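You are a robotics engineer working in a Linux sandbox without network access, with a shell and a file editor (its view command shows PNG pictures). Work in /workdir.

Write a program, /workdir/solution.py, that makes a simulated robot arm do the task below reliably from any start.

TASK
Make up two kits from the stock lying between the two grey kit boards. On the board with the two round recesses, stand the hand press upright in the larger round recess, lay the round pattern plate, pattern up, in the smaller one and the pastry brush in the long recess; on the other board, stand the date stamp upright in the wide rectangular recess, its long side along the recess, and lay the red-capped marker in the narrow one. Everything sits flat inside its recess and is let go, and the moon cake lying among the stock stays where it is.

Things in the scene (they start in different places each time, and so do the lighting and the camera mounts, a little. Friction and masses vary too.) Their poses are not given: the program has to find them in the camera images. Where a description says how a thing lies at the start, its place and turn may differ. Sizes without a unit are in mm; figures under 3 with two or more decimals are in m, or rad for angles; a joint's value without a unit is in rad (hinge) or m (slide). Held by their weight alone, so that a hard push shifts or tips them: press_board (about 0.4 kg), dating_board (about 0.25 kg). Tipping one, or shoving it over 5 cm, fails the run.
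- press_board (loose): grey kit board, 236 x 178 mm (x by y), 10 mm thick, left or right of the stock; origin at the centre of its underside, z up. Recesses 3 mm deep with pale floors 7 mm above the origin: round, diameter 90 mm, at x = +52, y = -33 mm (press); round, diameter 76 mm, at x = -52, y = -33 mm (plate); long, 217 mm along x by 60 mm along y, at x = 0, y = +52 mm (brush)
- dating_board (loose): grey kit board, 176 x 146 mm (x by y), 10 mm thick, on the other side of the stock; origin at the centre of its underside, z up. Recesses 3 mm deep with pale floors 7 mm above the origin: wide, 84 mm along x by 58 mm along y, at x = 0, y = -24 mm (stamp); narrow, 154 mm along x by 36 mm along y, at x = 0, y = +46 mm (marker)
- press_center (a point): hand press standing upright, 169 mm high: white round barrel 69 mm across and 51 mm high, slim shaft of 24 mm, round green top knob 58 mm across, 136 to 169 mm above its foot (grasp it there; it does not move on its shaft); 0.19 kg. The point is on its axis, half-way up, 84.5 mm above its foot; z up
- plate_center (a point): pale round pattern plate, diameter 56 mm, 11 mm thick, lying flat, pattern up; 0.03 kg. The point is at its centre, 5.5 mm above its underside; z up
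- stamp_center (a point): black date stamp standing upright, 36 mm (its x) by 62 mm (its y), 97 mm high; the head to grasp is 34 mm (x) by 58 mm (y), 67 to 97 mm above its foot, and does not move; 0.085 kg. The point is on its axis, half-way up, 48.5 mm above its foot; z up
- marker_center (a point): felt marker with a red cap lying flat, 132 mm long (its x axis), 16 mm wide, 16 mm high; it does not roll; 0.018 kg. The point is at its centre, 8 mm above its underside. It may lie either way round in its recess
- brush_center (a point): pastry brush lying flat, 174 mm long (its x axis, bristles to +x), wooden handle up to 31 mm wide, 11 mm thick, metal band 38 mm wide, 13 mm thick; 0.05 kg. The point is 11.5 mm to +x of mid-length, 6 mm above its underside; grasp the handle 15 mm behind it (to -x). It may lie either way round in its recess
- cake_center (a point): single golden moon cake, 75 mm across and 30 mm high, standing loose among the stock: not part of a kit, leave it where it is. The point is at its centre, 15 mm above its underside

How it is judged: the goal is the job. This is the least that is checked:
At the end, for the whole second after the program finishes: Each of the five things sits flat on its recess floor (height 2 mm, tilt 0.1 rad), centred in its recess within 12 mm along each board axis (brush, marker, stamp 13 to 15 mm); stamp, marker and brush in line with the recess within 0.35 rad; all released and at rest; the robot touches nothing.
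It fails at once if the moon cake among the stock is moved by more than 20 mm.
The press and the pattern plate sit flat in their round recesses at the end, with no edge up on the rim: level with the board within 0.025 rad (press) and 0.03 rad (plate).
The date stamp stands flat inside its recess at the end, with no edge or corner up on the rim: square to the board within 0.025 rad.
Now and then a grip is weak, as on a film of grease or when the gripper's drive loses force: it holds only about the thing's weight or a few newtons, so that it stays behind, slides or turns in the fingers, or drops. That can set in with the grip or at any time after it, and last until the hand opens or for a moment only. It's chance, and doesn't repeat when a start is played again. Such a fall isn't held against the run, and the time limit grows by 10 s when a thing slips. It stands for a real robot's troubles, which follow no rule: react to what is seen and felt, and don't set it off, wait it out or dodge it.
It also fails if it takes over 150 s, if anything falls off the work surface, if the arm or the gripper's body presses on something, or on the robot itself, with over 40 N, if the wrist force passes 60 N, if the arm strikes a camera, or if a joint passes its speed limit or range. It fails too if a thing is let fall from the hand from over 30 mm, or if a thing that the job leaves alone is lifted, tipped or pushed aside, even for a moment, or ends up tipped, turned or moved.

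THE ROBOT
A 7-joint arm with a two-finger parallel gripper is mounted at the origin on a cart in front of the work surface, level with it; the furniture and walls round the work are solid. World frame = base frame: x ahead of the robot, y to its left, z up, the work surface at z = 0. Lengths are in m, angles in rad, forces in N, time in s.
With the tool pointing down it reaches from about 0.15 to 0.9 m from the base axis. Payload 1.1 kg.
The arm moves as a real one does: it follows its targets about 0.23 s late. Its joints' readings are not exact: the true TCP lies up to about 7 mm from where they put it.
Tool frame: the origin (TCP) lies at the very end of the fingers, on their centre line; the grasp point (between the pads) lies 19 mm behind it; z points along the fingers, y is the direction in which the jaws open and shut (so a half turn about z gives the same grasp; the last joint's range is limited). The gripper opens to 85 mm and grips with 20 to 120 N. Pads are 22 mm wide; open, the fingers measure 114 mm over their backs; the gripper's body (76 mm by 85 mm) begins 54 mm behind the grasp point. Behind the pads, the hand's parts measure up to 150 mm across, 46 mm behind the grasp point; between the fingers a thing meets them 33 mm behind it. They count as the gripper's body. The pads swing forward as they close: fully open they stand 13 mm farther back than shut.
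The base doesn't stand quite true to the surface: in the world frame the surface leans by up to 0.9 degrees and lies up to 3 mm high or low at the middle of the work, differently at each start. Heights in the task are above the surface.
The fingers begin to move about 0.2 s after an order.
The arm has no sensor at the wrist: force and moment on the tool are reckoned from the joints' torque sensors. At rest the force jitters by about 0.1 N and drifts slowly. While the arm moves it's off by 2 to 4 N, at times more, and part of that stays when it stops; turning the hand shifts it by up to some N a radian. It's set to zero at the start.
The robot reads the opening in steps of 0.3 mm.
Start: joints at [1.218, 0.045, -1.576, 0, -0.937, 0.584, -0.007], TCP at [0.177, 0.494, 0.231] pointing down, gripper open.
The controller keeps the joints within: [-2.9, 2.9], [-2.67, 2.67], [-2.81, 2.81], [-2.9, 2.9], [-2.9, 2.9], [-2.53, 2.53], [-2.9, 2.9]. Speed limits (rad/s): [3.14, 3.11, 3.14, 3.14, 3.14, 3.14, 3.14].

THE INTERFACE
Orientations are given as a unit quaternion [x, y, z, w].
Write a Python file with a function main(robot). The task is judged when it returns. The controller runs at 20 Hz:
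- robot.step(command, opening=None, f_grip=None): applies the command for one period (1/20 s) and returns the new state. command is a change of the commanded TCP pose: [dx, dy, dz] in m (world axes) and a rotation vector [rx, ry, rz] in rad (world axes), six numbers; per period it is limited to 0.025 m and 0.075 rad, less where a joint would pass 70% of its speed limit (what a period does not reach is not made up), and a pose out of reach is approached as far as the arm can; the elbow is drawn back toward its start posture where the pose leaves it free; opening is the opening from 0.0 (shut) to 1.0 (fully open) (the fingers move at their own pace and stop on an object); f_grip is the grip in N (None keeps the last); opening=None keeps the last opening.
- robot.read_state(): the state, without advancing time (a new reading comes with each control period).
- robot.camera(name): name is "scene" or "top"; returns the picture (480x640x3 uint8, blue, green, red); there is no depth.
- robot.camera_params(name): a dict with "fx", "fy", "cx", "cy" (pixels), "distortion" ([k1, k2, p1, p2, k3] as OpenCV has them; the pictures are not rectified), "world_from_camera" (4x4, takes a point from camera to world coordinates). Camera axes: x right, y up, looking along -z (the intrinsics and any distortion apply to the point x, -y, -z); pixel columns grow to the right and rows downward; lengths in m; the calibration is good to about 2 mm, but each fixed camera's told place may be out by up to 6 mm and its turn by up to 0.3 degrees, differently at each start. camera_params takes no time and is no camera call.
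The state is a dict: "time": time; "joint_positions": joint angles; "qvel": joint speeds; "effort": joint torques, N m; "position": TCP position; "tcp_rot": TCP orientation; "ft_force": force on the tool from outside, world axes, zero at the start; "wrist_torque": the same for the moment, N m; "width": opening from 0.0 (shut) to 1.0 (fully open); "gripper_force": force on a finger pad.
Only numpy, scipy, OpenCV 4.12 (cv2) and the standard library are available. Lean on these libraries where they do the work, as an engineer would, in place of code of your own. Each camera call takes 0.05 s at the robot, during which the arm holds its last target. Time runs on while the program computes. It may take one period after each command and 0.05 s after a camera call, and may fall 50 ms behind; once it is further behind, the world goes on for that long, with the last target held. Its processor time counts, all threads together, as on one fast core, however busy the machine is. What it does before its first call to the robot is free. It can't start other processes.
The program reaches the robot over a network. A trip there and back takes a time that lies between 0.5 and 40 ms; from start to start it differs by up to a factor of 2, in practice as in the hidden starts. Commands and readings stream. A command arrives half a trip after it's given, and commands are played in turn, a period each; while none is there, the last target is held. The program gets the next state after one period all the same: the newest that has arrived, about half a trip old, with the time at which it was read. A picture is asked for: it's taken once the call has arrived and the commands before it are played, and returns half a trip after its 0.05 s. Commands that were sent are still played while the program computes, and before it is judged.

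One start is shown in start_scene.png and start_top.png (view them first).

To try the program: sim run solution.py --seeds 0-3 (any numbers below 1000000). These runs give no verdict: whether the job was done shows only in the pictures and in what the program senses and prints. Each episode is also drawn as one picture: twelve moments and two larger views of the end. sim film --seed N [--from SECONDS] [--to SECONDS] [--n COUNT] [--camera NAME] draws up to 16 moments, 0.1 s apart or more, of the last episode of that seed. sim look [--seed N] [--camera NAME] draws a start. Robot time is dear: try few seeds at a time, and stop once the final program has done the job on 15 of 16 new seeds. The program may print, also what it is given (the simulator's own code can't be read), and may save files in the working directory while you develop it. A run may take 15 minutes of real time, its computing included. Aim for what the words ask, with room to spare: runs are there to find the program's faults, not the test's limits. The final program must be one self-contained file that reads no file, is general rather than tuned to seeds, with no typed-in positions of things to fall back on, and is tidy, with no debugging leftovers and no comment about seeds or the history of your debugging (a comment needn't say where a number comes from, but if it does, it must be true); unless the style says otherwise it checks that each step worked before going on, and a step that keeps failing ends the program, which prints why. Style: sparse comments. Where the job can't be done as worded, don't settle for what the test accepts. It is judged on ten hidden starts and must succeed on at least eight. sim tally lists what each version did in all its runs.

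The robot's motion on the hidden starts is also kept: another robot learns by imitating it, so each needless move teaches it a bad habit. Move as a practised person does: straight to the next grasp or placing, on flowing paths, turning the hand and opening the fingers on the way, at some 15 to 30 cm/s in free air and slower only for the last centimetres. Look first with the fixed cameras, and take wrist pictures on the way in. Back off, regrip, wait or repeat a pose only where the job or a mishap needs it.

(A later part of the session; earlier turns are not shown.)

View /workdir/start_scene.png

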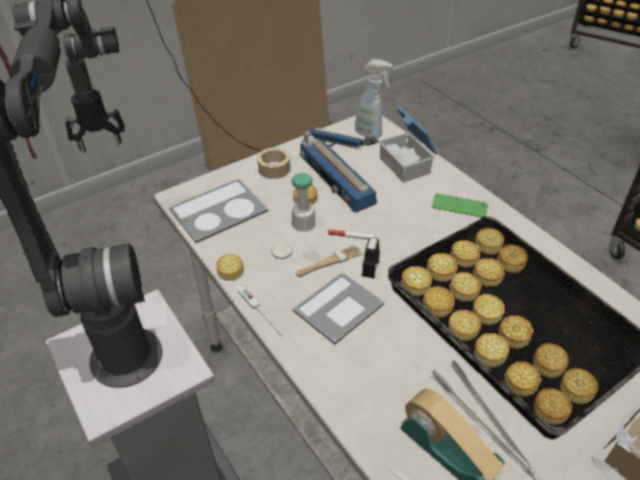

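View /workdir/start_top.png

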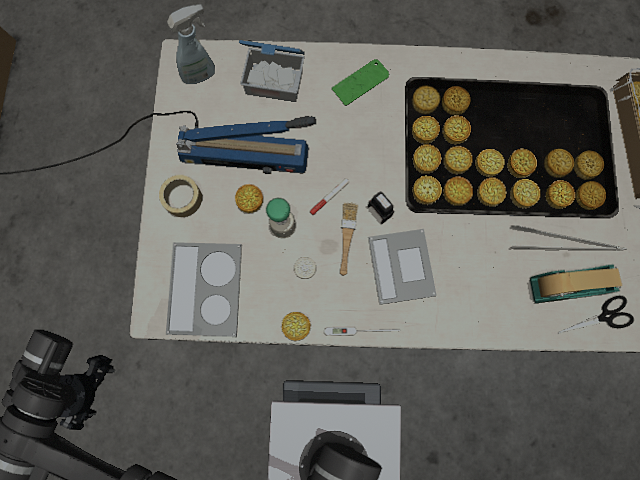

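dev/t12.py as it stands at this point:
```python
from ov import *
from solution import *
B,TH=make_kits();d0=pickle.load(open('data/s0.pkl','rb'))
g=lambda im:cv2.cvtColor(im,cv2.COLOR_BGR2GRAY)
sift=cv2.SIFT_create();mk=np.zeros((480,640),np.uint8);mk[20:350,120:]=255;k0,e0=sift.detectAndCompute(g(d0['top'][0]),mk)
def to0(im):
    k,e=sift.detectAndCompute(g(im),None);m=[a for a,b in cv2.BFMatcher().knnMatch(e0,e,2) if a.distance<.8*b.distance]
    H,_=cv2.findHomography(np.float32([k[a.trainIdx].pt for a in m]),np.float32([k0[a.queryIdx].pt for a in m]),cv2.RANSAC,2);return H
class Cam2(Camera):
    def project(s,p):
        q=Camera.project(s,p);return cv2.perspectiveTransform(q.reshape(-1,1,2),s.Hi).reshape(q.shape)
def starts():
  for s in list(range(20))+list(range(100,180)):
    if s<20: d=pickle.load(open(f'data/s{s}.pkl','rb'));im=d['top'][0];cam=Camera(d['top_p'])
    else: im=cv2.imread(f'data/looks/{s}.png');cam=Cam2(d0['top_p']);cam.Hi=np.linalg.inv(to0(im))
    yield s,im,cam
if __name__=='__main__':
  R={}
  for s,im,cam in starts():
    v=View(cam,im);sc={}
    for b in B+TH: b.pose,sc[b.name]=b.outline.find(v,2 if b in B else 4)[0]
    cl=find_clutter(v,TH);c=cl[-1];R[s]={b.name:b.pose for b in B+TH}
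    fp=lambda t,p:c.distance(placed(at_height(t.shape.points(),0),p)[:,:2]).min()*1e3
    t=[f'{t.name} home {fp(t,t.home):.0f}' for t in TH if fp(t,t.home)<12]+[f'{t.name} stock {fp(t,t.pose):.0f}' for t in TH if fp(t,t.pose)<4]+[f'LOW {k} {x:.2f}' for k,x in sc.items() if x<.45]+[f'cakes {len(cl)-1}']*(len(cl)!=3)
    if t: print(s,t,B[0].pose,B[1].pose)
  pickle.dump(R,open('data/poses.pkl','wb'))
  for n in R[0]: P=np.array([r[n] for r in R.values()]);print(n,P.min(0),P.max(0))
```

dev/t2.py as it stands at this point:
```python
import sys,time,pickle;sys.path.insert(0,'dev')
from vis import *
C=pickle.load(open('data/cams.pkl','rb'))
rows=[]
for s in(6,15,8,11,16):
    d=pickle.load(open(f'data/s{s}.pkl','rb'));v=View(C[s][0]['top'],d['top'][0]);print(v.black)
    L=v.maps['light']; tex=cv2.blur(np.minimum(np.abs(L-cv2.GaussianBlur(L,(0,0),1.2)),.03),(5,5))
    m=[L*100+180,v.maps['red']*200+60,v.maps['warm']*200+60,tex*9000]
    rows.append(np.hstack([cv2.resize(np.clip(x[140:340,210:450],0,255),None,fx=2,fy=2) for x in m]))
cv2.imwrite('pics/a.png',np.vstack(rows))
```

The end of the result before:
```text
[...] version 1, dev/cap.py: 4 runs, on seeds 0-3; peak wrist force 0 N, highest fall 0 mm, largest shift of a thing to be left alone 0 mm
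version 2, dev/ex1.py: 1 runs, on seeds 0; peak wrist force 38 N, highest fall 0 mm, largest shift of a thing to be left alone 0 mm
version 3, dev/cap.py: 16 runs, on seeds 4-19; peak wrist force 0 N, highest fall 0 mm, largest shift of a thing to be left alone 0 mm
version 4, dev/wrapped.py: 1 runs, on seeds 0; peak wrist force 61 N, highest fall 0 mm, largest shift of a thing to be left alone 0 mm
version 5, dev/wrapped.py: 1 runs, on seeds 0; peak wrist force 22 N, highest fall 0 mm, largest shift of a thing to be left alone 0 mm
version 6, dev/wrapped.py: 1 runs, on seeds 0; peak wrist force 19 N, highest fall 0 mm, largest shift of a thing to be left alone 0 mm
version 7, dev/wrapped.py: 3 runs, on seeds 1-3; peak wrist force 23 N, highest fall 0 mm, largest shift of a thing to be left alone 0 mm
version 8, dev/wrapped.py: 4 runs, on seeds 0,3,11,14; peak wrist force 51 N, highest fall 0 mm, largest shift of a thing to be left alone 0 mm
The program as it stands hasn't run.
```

```bash
cd /workdir && sed -n 768,780p solution.py; export OMP_NUM_THREADS=1 OPENBLAS_NUM_THREADS=1; PYTHONPATH=dev:. python3 dev/t12.py | cut -c1-150; python3 -c "
import cv2,numpy as np
T=[cv2.imread(f'data/looks/{s}.png') for s in (106,111,151,171,177,110)]
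cv2.imwrite('pics/a.png',np.vstack([np.hstack(T[:3]),np.hstack(T[3:])]))"
```

View /workdir/pics/a.png

```text
            yaws = itertools.product(*(pose[2] + np.pi * np.arange(-3, 4) for pose in (thing.pose, home)))
        else:
            yaws = ((a, a + b) for a in np.arange(-6, 7) * np.pi / 10 for b in (0, -0.5, 0.5, -1, 1))
        for a, b in yaws:
            if max(abs(a - bearings[0]), abs(b - bearings[1])) < WRIST_RANGE and abs(a - b) < 3.3:
                shift = spot * MM * np.cos(a - thing.pose[2])
                found.append(Grasp(np.r_[thing.pose[:2] + shift * heading(a), thing.base + z, a, pitch],
                                   np.r_[home[:2] + shift * heading(b), FLOOR + z, b, pitch],
                                   width, min(width + 26 * MM, FULL_GAP),
                                   0.08 * abs(a - b) + 0.02 * abs(b - bearings[1]) + 0.005 * abs(spot - usual) + 0.7 * abs(pitch)))
    return found


Traceback (most recent call last):
  File "/workdir/dev/t12.py", line 1, in <module>
    from ov import *
  File "/workdir/dev/ov.py", line 1, in <module>
    import sys,pickle,numpy as np,cv2
ModuleNotFoundError: No module named 'cv2'
```

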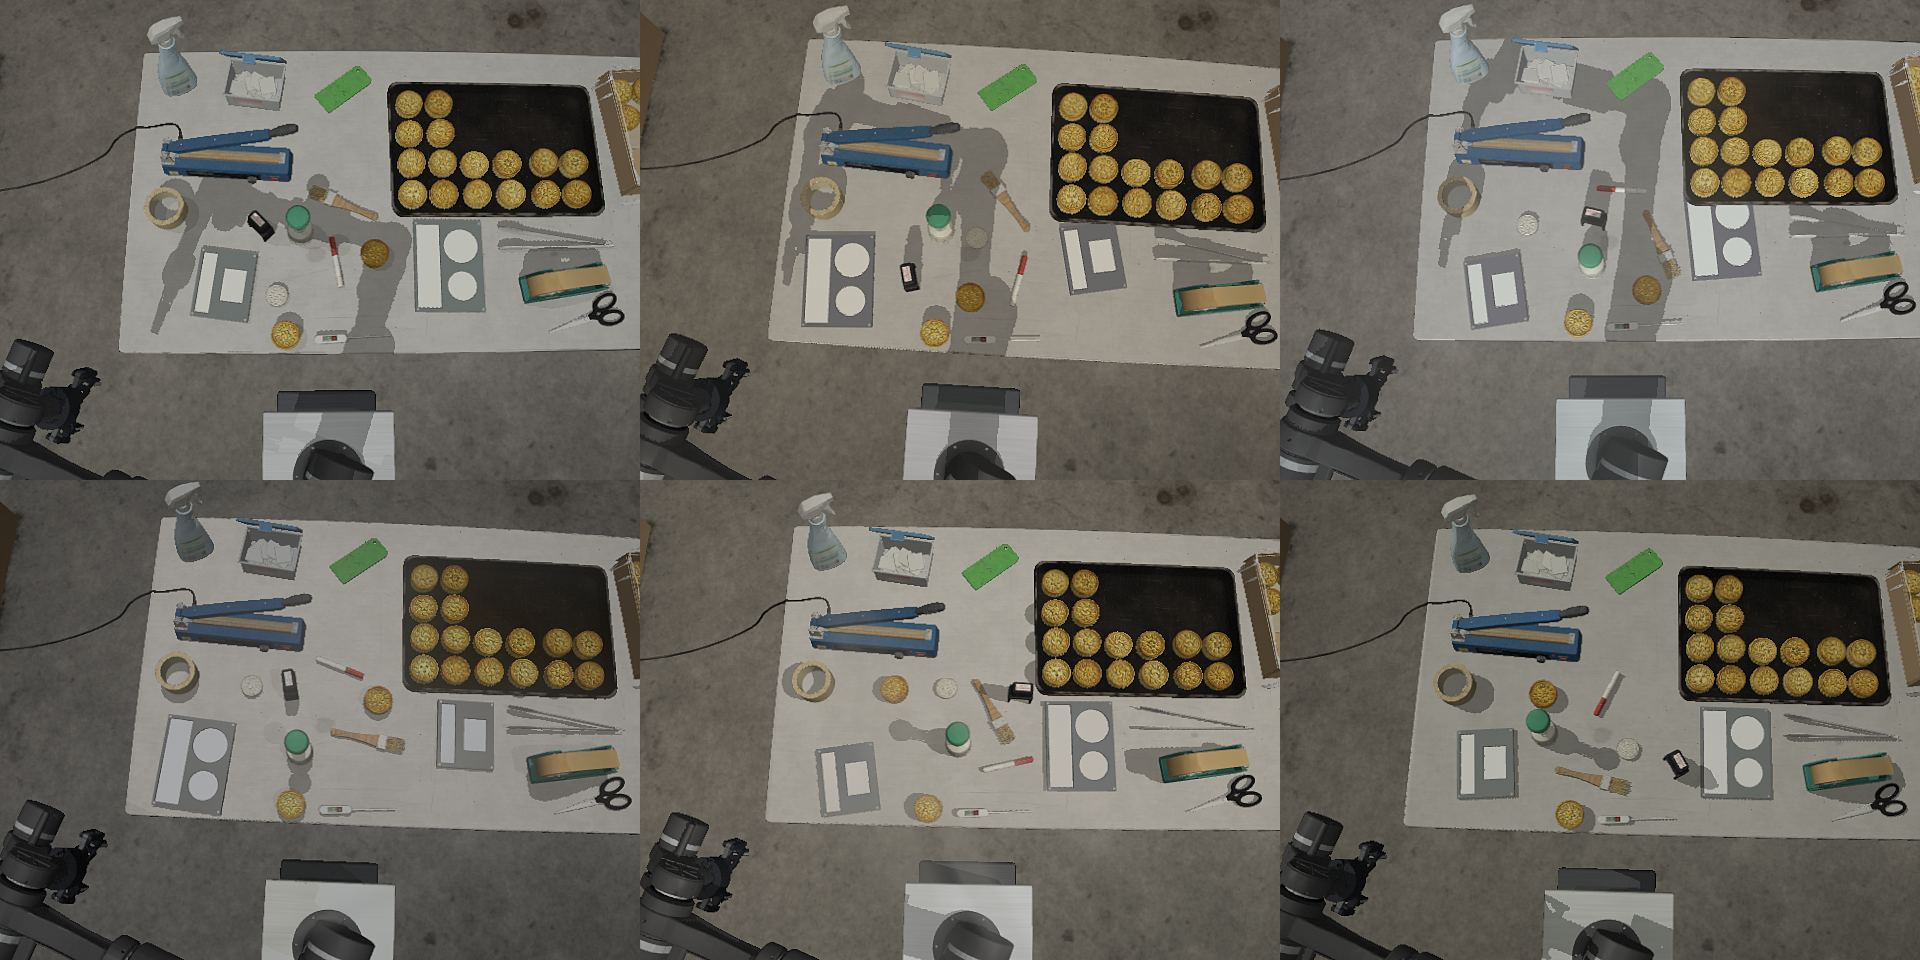

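```bash
cd /workdir && export OMP_NUM_THREADS=1 OPENBLAS_NUM_THREADS=1; cat > dev/t13.py <<'E'
from t12 import *
import os
def cached():
    if not os.path.exists('data/H.pkl'):
        pickle.dump({s:getattr(c,'Hi',None) for s,im,c in starts()},open('data/H.pkl','wb'))
    H=pickle.load(open('data/H.pkl','rb'))
    for s in H:
        if s<20: d=pickle.load(open(f'data/s{s}.pkl','rb'));im=d['top'][0];cam=Camera(d['top_p'])
        else: im=cv2.imread(f'data/looks/{s}.png');cam=Cam2(d0['top_p']);cam.Hi=H[s]
        yield s,im,cam
if __name__=='__main__':
  T=[];thr=float(sys.argv[1])
  for s,im,cam in cached():
    v=View(cam,im)
    for b in B+TH:
        f=b.outline.find(v,2 if b in B else 4);p,sc=f[0]
        sec=max([x for q,x in f if np.linalg.norm(q[:2]-p[:2])>.04],default=0)
        if sc<thr or sc<1.5*sec:
            t=tile(im,cam,[*p[:2],.01],[(placed(at_height(b.shape.line()*1e-3,.01),p),(0,0,255))],4,32 if 1 else 0)
            cv2.putText(t,f'{s} {b.name} {sc:.2f} {sec:.2f}',(3,15),0,.5,(255,0,0),2);T.append(t)
  print(len(T));T+=[T[0]*0]*(-len(T)%7)
  cv2.imwrite('pics/a.png',np.vstack([np.hstack(T[i:i+7]) for i in range(0,len(T),7)]))
E
python3 dev/t13.py 0.45
```

View /workdir/pics/a.png

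```text
54
```

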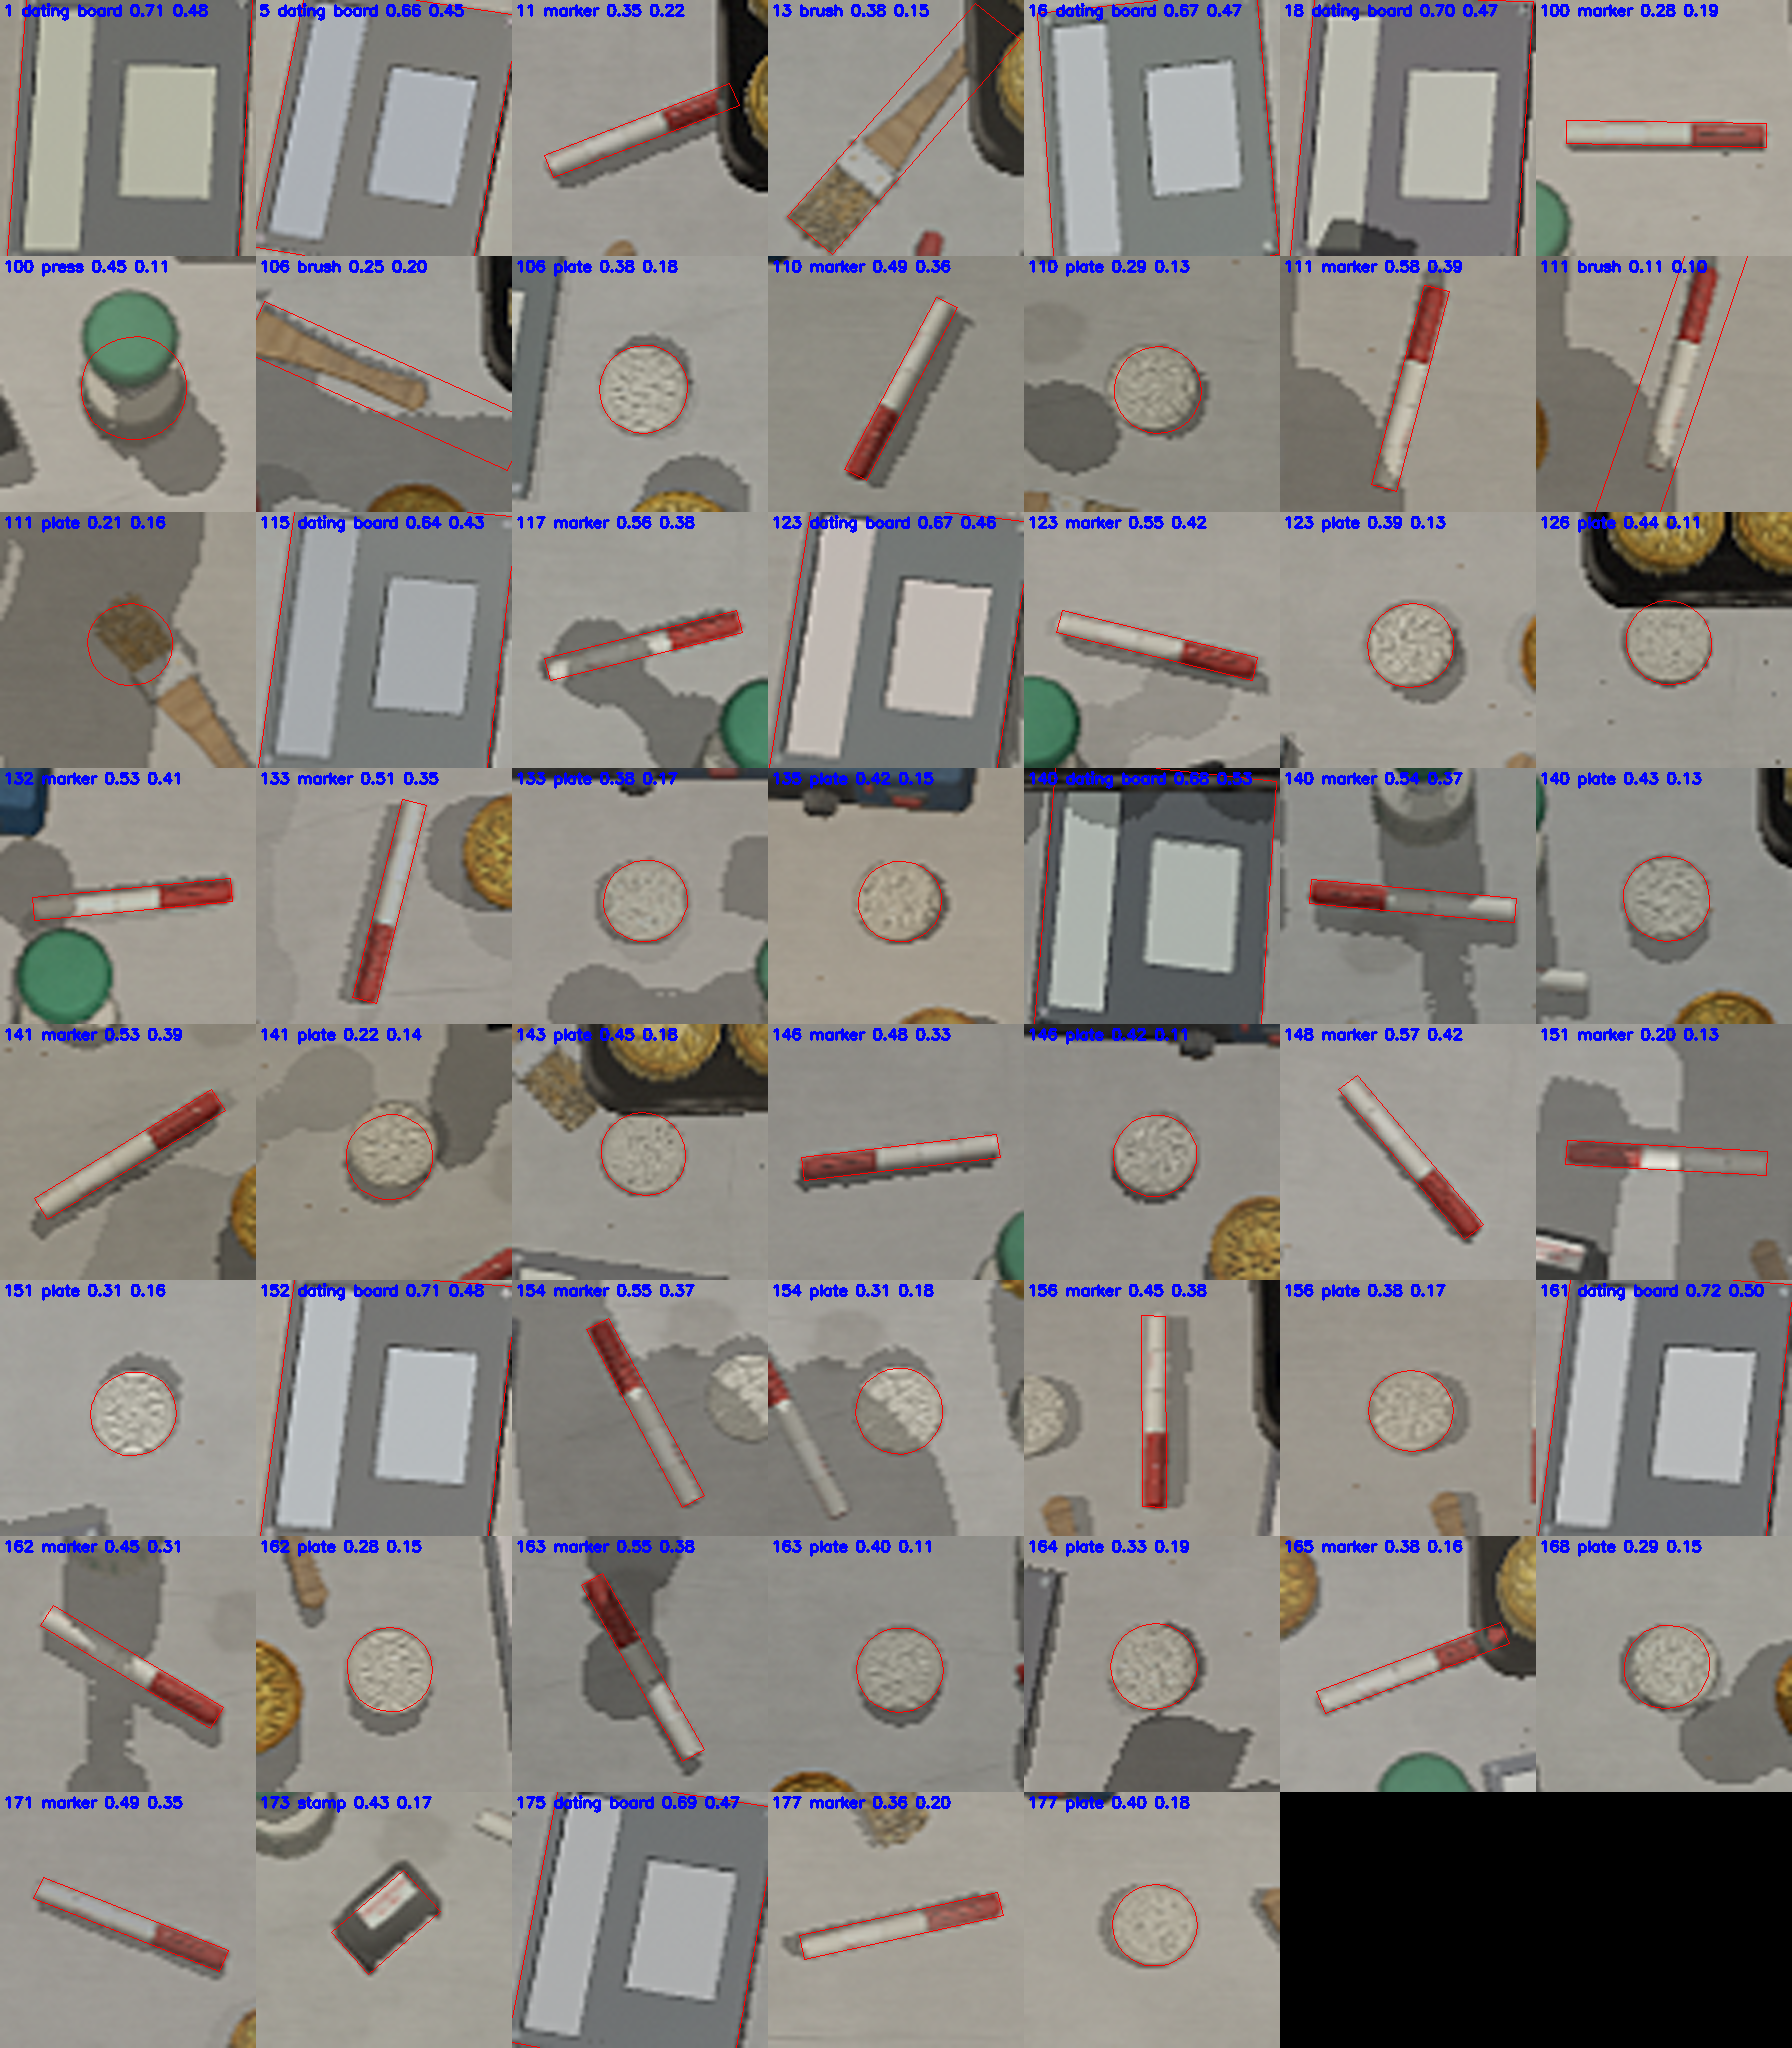

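```bash
cd /workdir && export OMP_NUM_THREADS=1 OPENBLAS_NUM_THREADS=1; sim look --seed 3 --camera top; ls -t *.png | head -3; cat > dev/t14.py <<'E'
from t13 import *
import glob
f=max(glob.glob('*.png'),key=os.path.getmtime);a=cv2.imread(f);b=pickle.load(open('data/s3.pkl','rb'))['top'][0]
print(a.shape,np.abs(a.astype(int)-b).mean(),a.mean((0,1)),b.mean((0,1)))
up=lambda x:cv2.resize(x[150:340,190:440],None,fx=2,fy=2,interpolation=cv2.INTER_NEAREST)
g3=lambda x:cv2.cvtColor(np.uint8(np.clip(np.nan_to_num(x),0,1)*255),cv2.COLOR_GRAY2BGR)
rows=[np.hstack([up(a),up(b),up(a)*0,up(a)*0])]
for s,im,cam in cached():
    if s in(106,111,151):
        v=View(cam,im);rows.append(np.hstack([up(im),up(g3(v.maps['warm']+.3)),up(g3(v.maps['grain']/.012)),up(g3(v.maps['red']+.3))]))
cv2.imwrite('pics/a.png',np.vstack(rows))
E
python3 dev/t14.py
```

View /workdir/pics/a.png

```text
picture: /workdir/pics/look_85.png
start_scene.png
start_top.png
(480, 640, 3) 50.19716796875 [109.62 118.15 122.15] [ 99.24 105.89 108.84]
```

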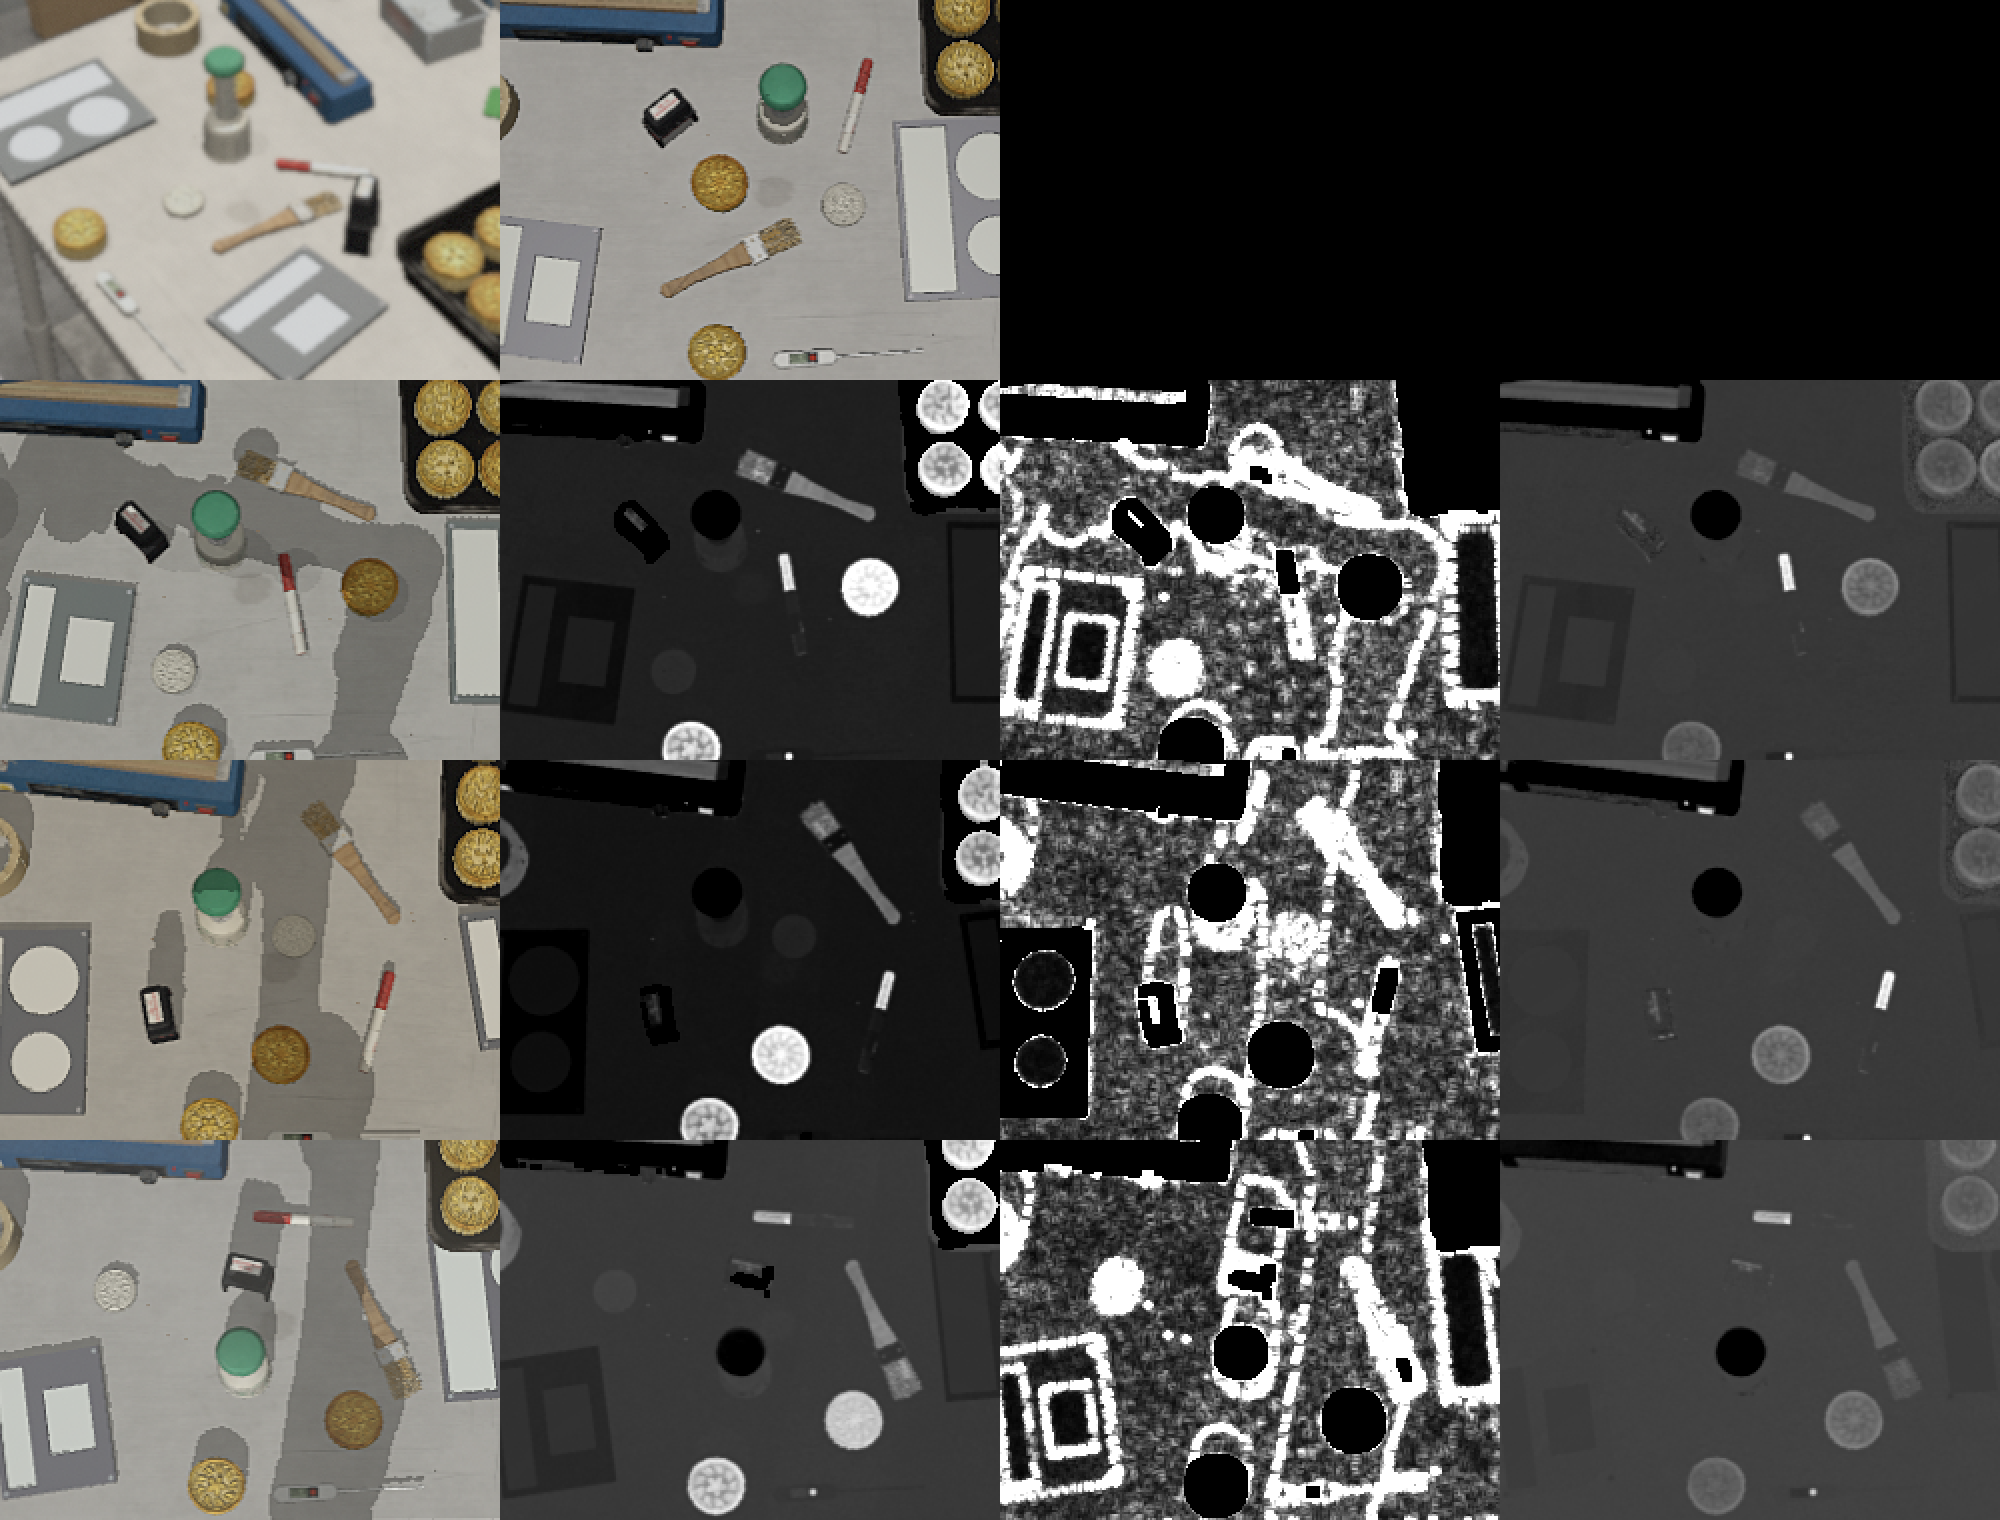

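```bash
cd /workdir && export OMP_NUM_THREADS=1 OPENBLAS_NUM_THREADS=1; cp solution.py dev/v8.py; cat > dev/t15.py <<'E'
from t13 import *
for s,im,cam in cached():
    t=cam.project(ground_grid(.01));g=cv2.GaussianBlur(im.astype(np.float32),(5,5),.6);m=sample(g.min(2),t)
    v=View(cam,im);p=TH[2].outline.find(v)[0][0]
    f=lambda d,k:np.nanmedian(sample(v.maps[k],cam.project(placed(at_height(disc(d)*1e-3,.01),p))))
    print(s,np.percentile(m,[.5,2,50]).round(),f'{f(40,"warm")-f(90,"warm"):.3f} {f(40,"red")-f(90,"red"):.3f}',end=' | ' if s%4!=3 else '\n')
E
python3 dev/t15.py
```

```text
0 [ 17.  20. 148.] 0.048 0.009 | 1 [ 16.  18. 138.] 0.046 0.007 | 2 [ 14.  17. 152.] 0.048 0.007 | 3 [ 17.  20. 149.] 0.048 0.008
4 [ 14.  17. 159.] 0.003 -0.019 | 5 [ 14.  16. 154.] -0.006 -0.027 | 6 [ 22.  29. 146.] 0.017 -0.005 | 7 [ 11.  13. 139.] 0.037 0.002
8 [ 14.  17. 154.] 0.020 -0.010 | 9 [ 14.  18. 152.] 0.033 -0.000 | 10 [ 20.  23. 149.] 0.042 0.006 | 11 [ 14.  18. 141.] 0.048 0.008
12 [ 15.  18. 154.] 0.041 0.005 | 13 [ 25.  31. 146.] 0.043 0.008 | 14 [ 17.  20. 147.] 0.045 0.008 | 15 [ 22.  29. 158.] -0.001 -0.013
16 [ 15.  18. 157.] 0.022 -0.005 | 17 [ 19.  23. 126.] 0.041 0.003 | 18 [ 15.  17. 140.] 0.048 0.006 | 19 [ 15.  18. 142.] 0.043 0.006
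100 [ 28.  37. 153.] 0.034 0.001 | 101 [ 16.  19. 157.] 0.042 0.005 | 102 [ 26.  32. 152.] 0.044 0.007 | 103 [ 14.  17. 160.] 0.034 0.003
104 [ 18.  22. 151.] 0.045 0.007 | 105 [ 15.  18. 159.] 0.037 0.001 | 106 [ 16.  19. 119.] 0.047 0.008 | 107 [ 11.  14. 141.] 0.030 -0.008
108 [ 12.  15. 139.] 0.050 0.007 | 109 [ 14.  17. 148.] 0.046 0.006 | 110 [ 13.  16. 128.] 0.048 0.007 | 111 [ 17.  20. 118.] 0.257 0.084
112 [ 12.  15. 136.] 0.049 0.008 | 113 [ 19.  23. 151.] 0.037 0.004 | 114 [ 11.  15. 155.] 0.036 0.017 | 115 [ 12.  15. 154.] 0.014 -0.009
116 [ 26.  34. 152.] 0.021 -0.007 | 117 [ 18.  20. 149.] 0.046 0.008 | 118 [ 12.  14. 139.] 0.044 0.005 | 119 [ 15.  19. 155.] 0.046 0.007
120 [ 15.  18. 163.] 0.025 -0.002 | 121 [ 26.  32. 142.] 0.045 0.008 | 122 [ 23.  31. 136.] 0.044 0.007 | 123 [ 17.  20. 134.] 0.045 0.007
124 [ 16.  19. 149.] 0.047 0.008 | 125 [ 24.  31. 140.] 0.024 -0.009 | 126 [ 13.  16. 143.] 0.047 0.005 | 127 [ 21.  26. 134.] 0.047 0.008
128 [ 18.  22. 154.] 0.044 0.008 | 129 [ 13.  15. 131.] 0.049 0.008 | 130 [ 13.  15. 152.] 0.035 0.003 | 131 [ 11.  14. 135.] 0.036 -0.000
132 [ 15.  18. 138.] 0.045 0.006 | 133 [ 18.  25. 140.] 0.032 -0.003 | 134 [ 15.  18. 146.] 0.036 0.002 | 135 [ 18.  21. 138.] 0.046 0.007
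136 [ 13.  16. 153.] 0.028 -0.001 | 137 [ 11.  14. 144.] 0.037 0.002 | 138 [ 30.  38. 146.] 0.041 0.007 | 139 [ 18.  22. 145.] 0.043 0.006
140 [ 16.  18. 133.] 0.049 0.009 | 141 [ 15.  18. 122.] 0.044 0.008 | 142 [ 23.  29. 151.] 0.034 -0.001 | 143 [ 23.  28. 141.] 0.044 0.006
144 [ 25.  34. 153.] 0.025 -0.006 | 145 [ 11.  14. 137.] 0.036 -0.003 | 146 [ 20.  24. 135.] 0.046 0.008 | 147 [ 13.  16. 137.] 0.046 0.006
148 [ 16.  19. 152.] 0.043 0.006 | 149 [ 14.  17. 144.] 0.047 0.008 | 150 [ 11.  14. 155.] 0.005 -0.007 | 151 [ 28.  35. 150.] 0.040 0.005
152 [ 15.  19. 153.] 0.032 -0.004 | 153 [ 22.  27. 135.] 0.045 0.006 | 154 [ 19.  22. 145.] 0.043 0.005 | 155 [ 10.  12. 141.] -0.004 -0.015
156 [ 16.  19. 136.] 0.046 0.008 | 157 [ 14.  17. 151.] 0.047 0.007 | 158 [ 22.  28. 151.] 0.040 0.006 | 159 [ 15.  18. 144.] 0.037 0.000
160 [ 19.  25. 147.] 0.020 -0.001 | 161 [ 15.  17. 147.] 0.046 0.007 | 162 [ 21.  24. 143.] 0.044 0.007 | 163 [ 14.  17. 133.] 0.047 0.008
164 [ 13.  16. 138.] 0.045 0.005 | 165 [ 30.  38. 152.] 0.041 0.008 | 166 [ 14.  17. 144.] 0.048 0.008 | 167 [ 14.  17. 150.] 0.042 0.004
168 [ 14.  17. 146.] 0.043 0.005 | 169 [ 15.  20. 156.] 0.017 0.003 | 170 [ 15.  18. 143.] 0.047 0.007 | 171 [ 25.  34. 142.] 0.026 -0.004
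172 [ 13.  15. 135.] 0.045 0.006 | 173 [ 28.  37. 148.] 0.042 0.006 | 174 [ 21.  28. 133.] 0.047 0.007 | 175 [ 12.  15. 145.] 0.046 0.007
176 [ 15.  17. 150.] 0.031 -0.005 | 177 [ 17.  20. 148.] 0.041 0.007 | 178 [ 12.  15. 132.] 0.049 0.007 | 179 [ 16.  19. 136.] 0.046 0.007
```

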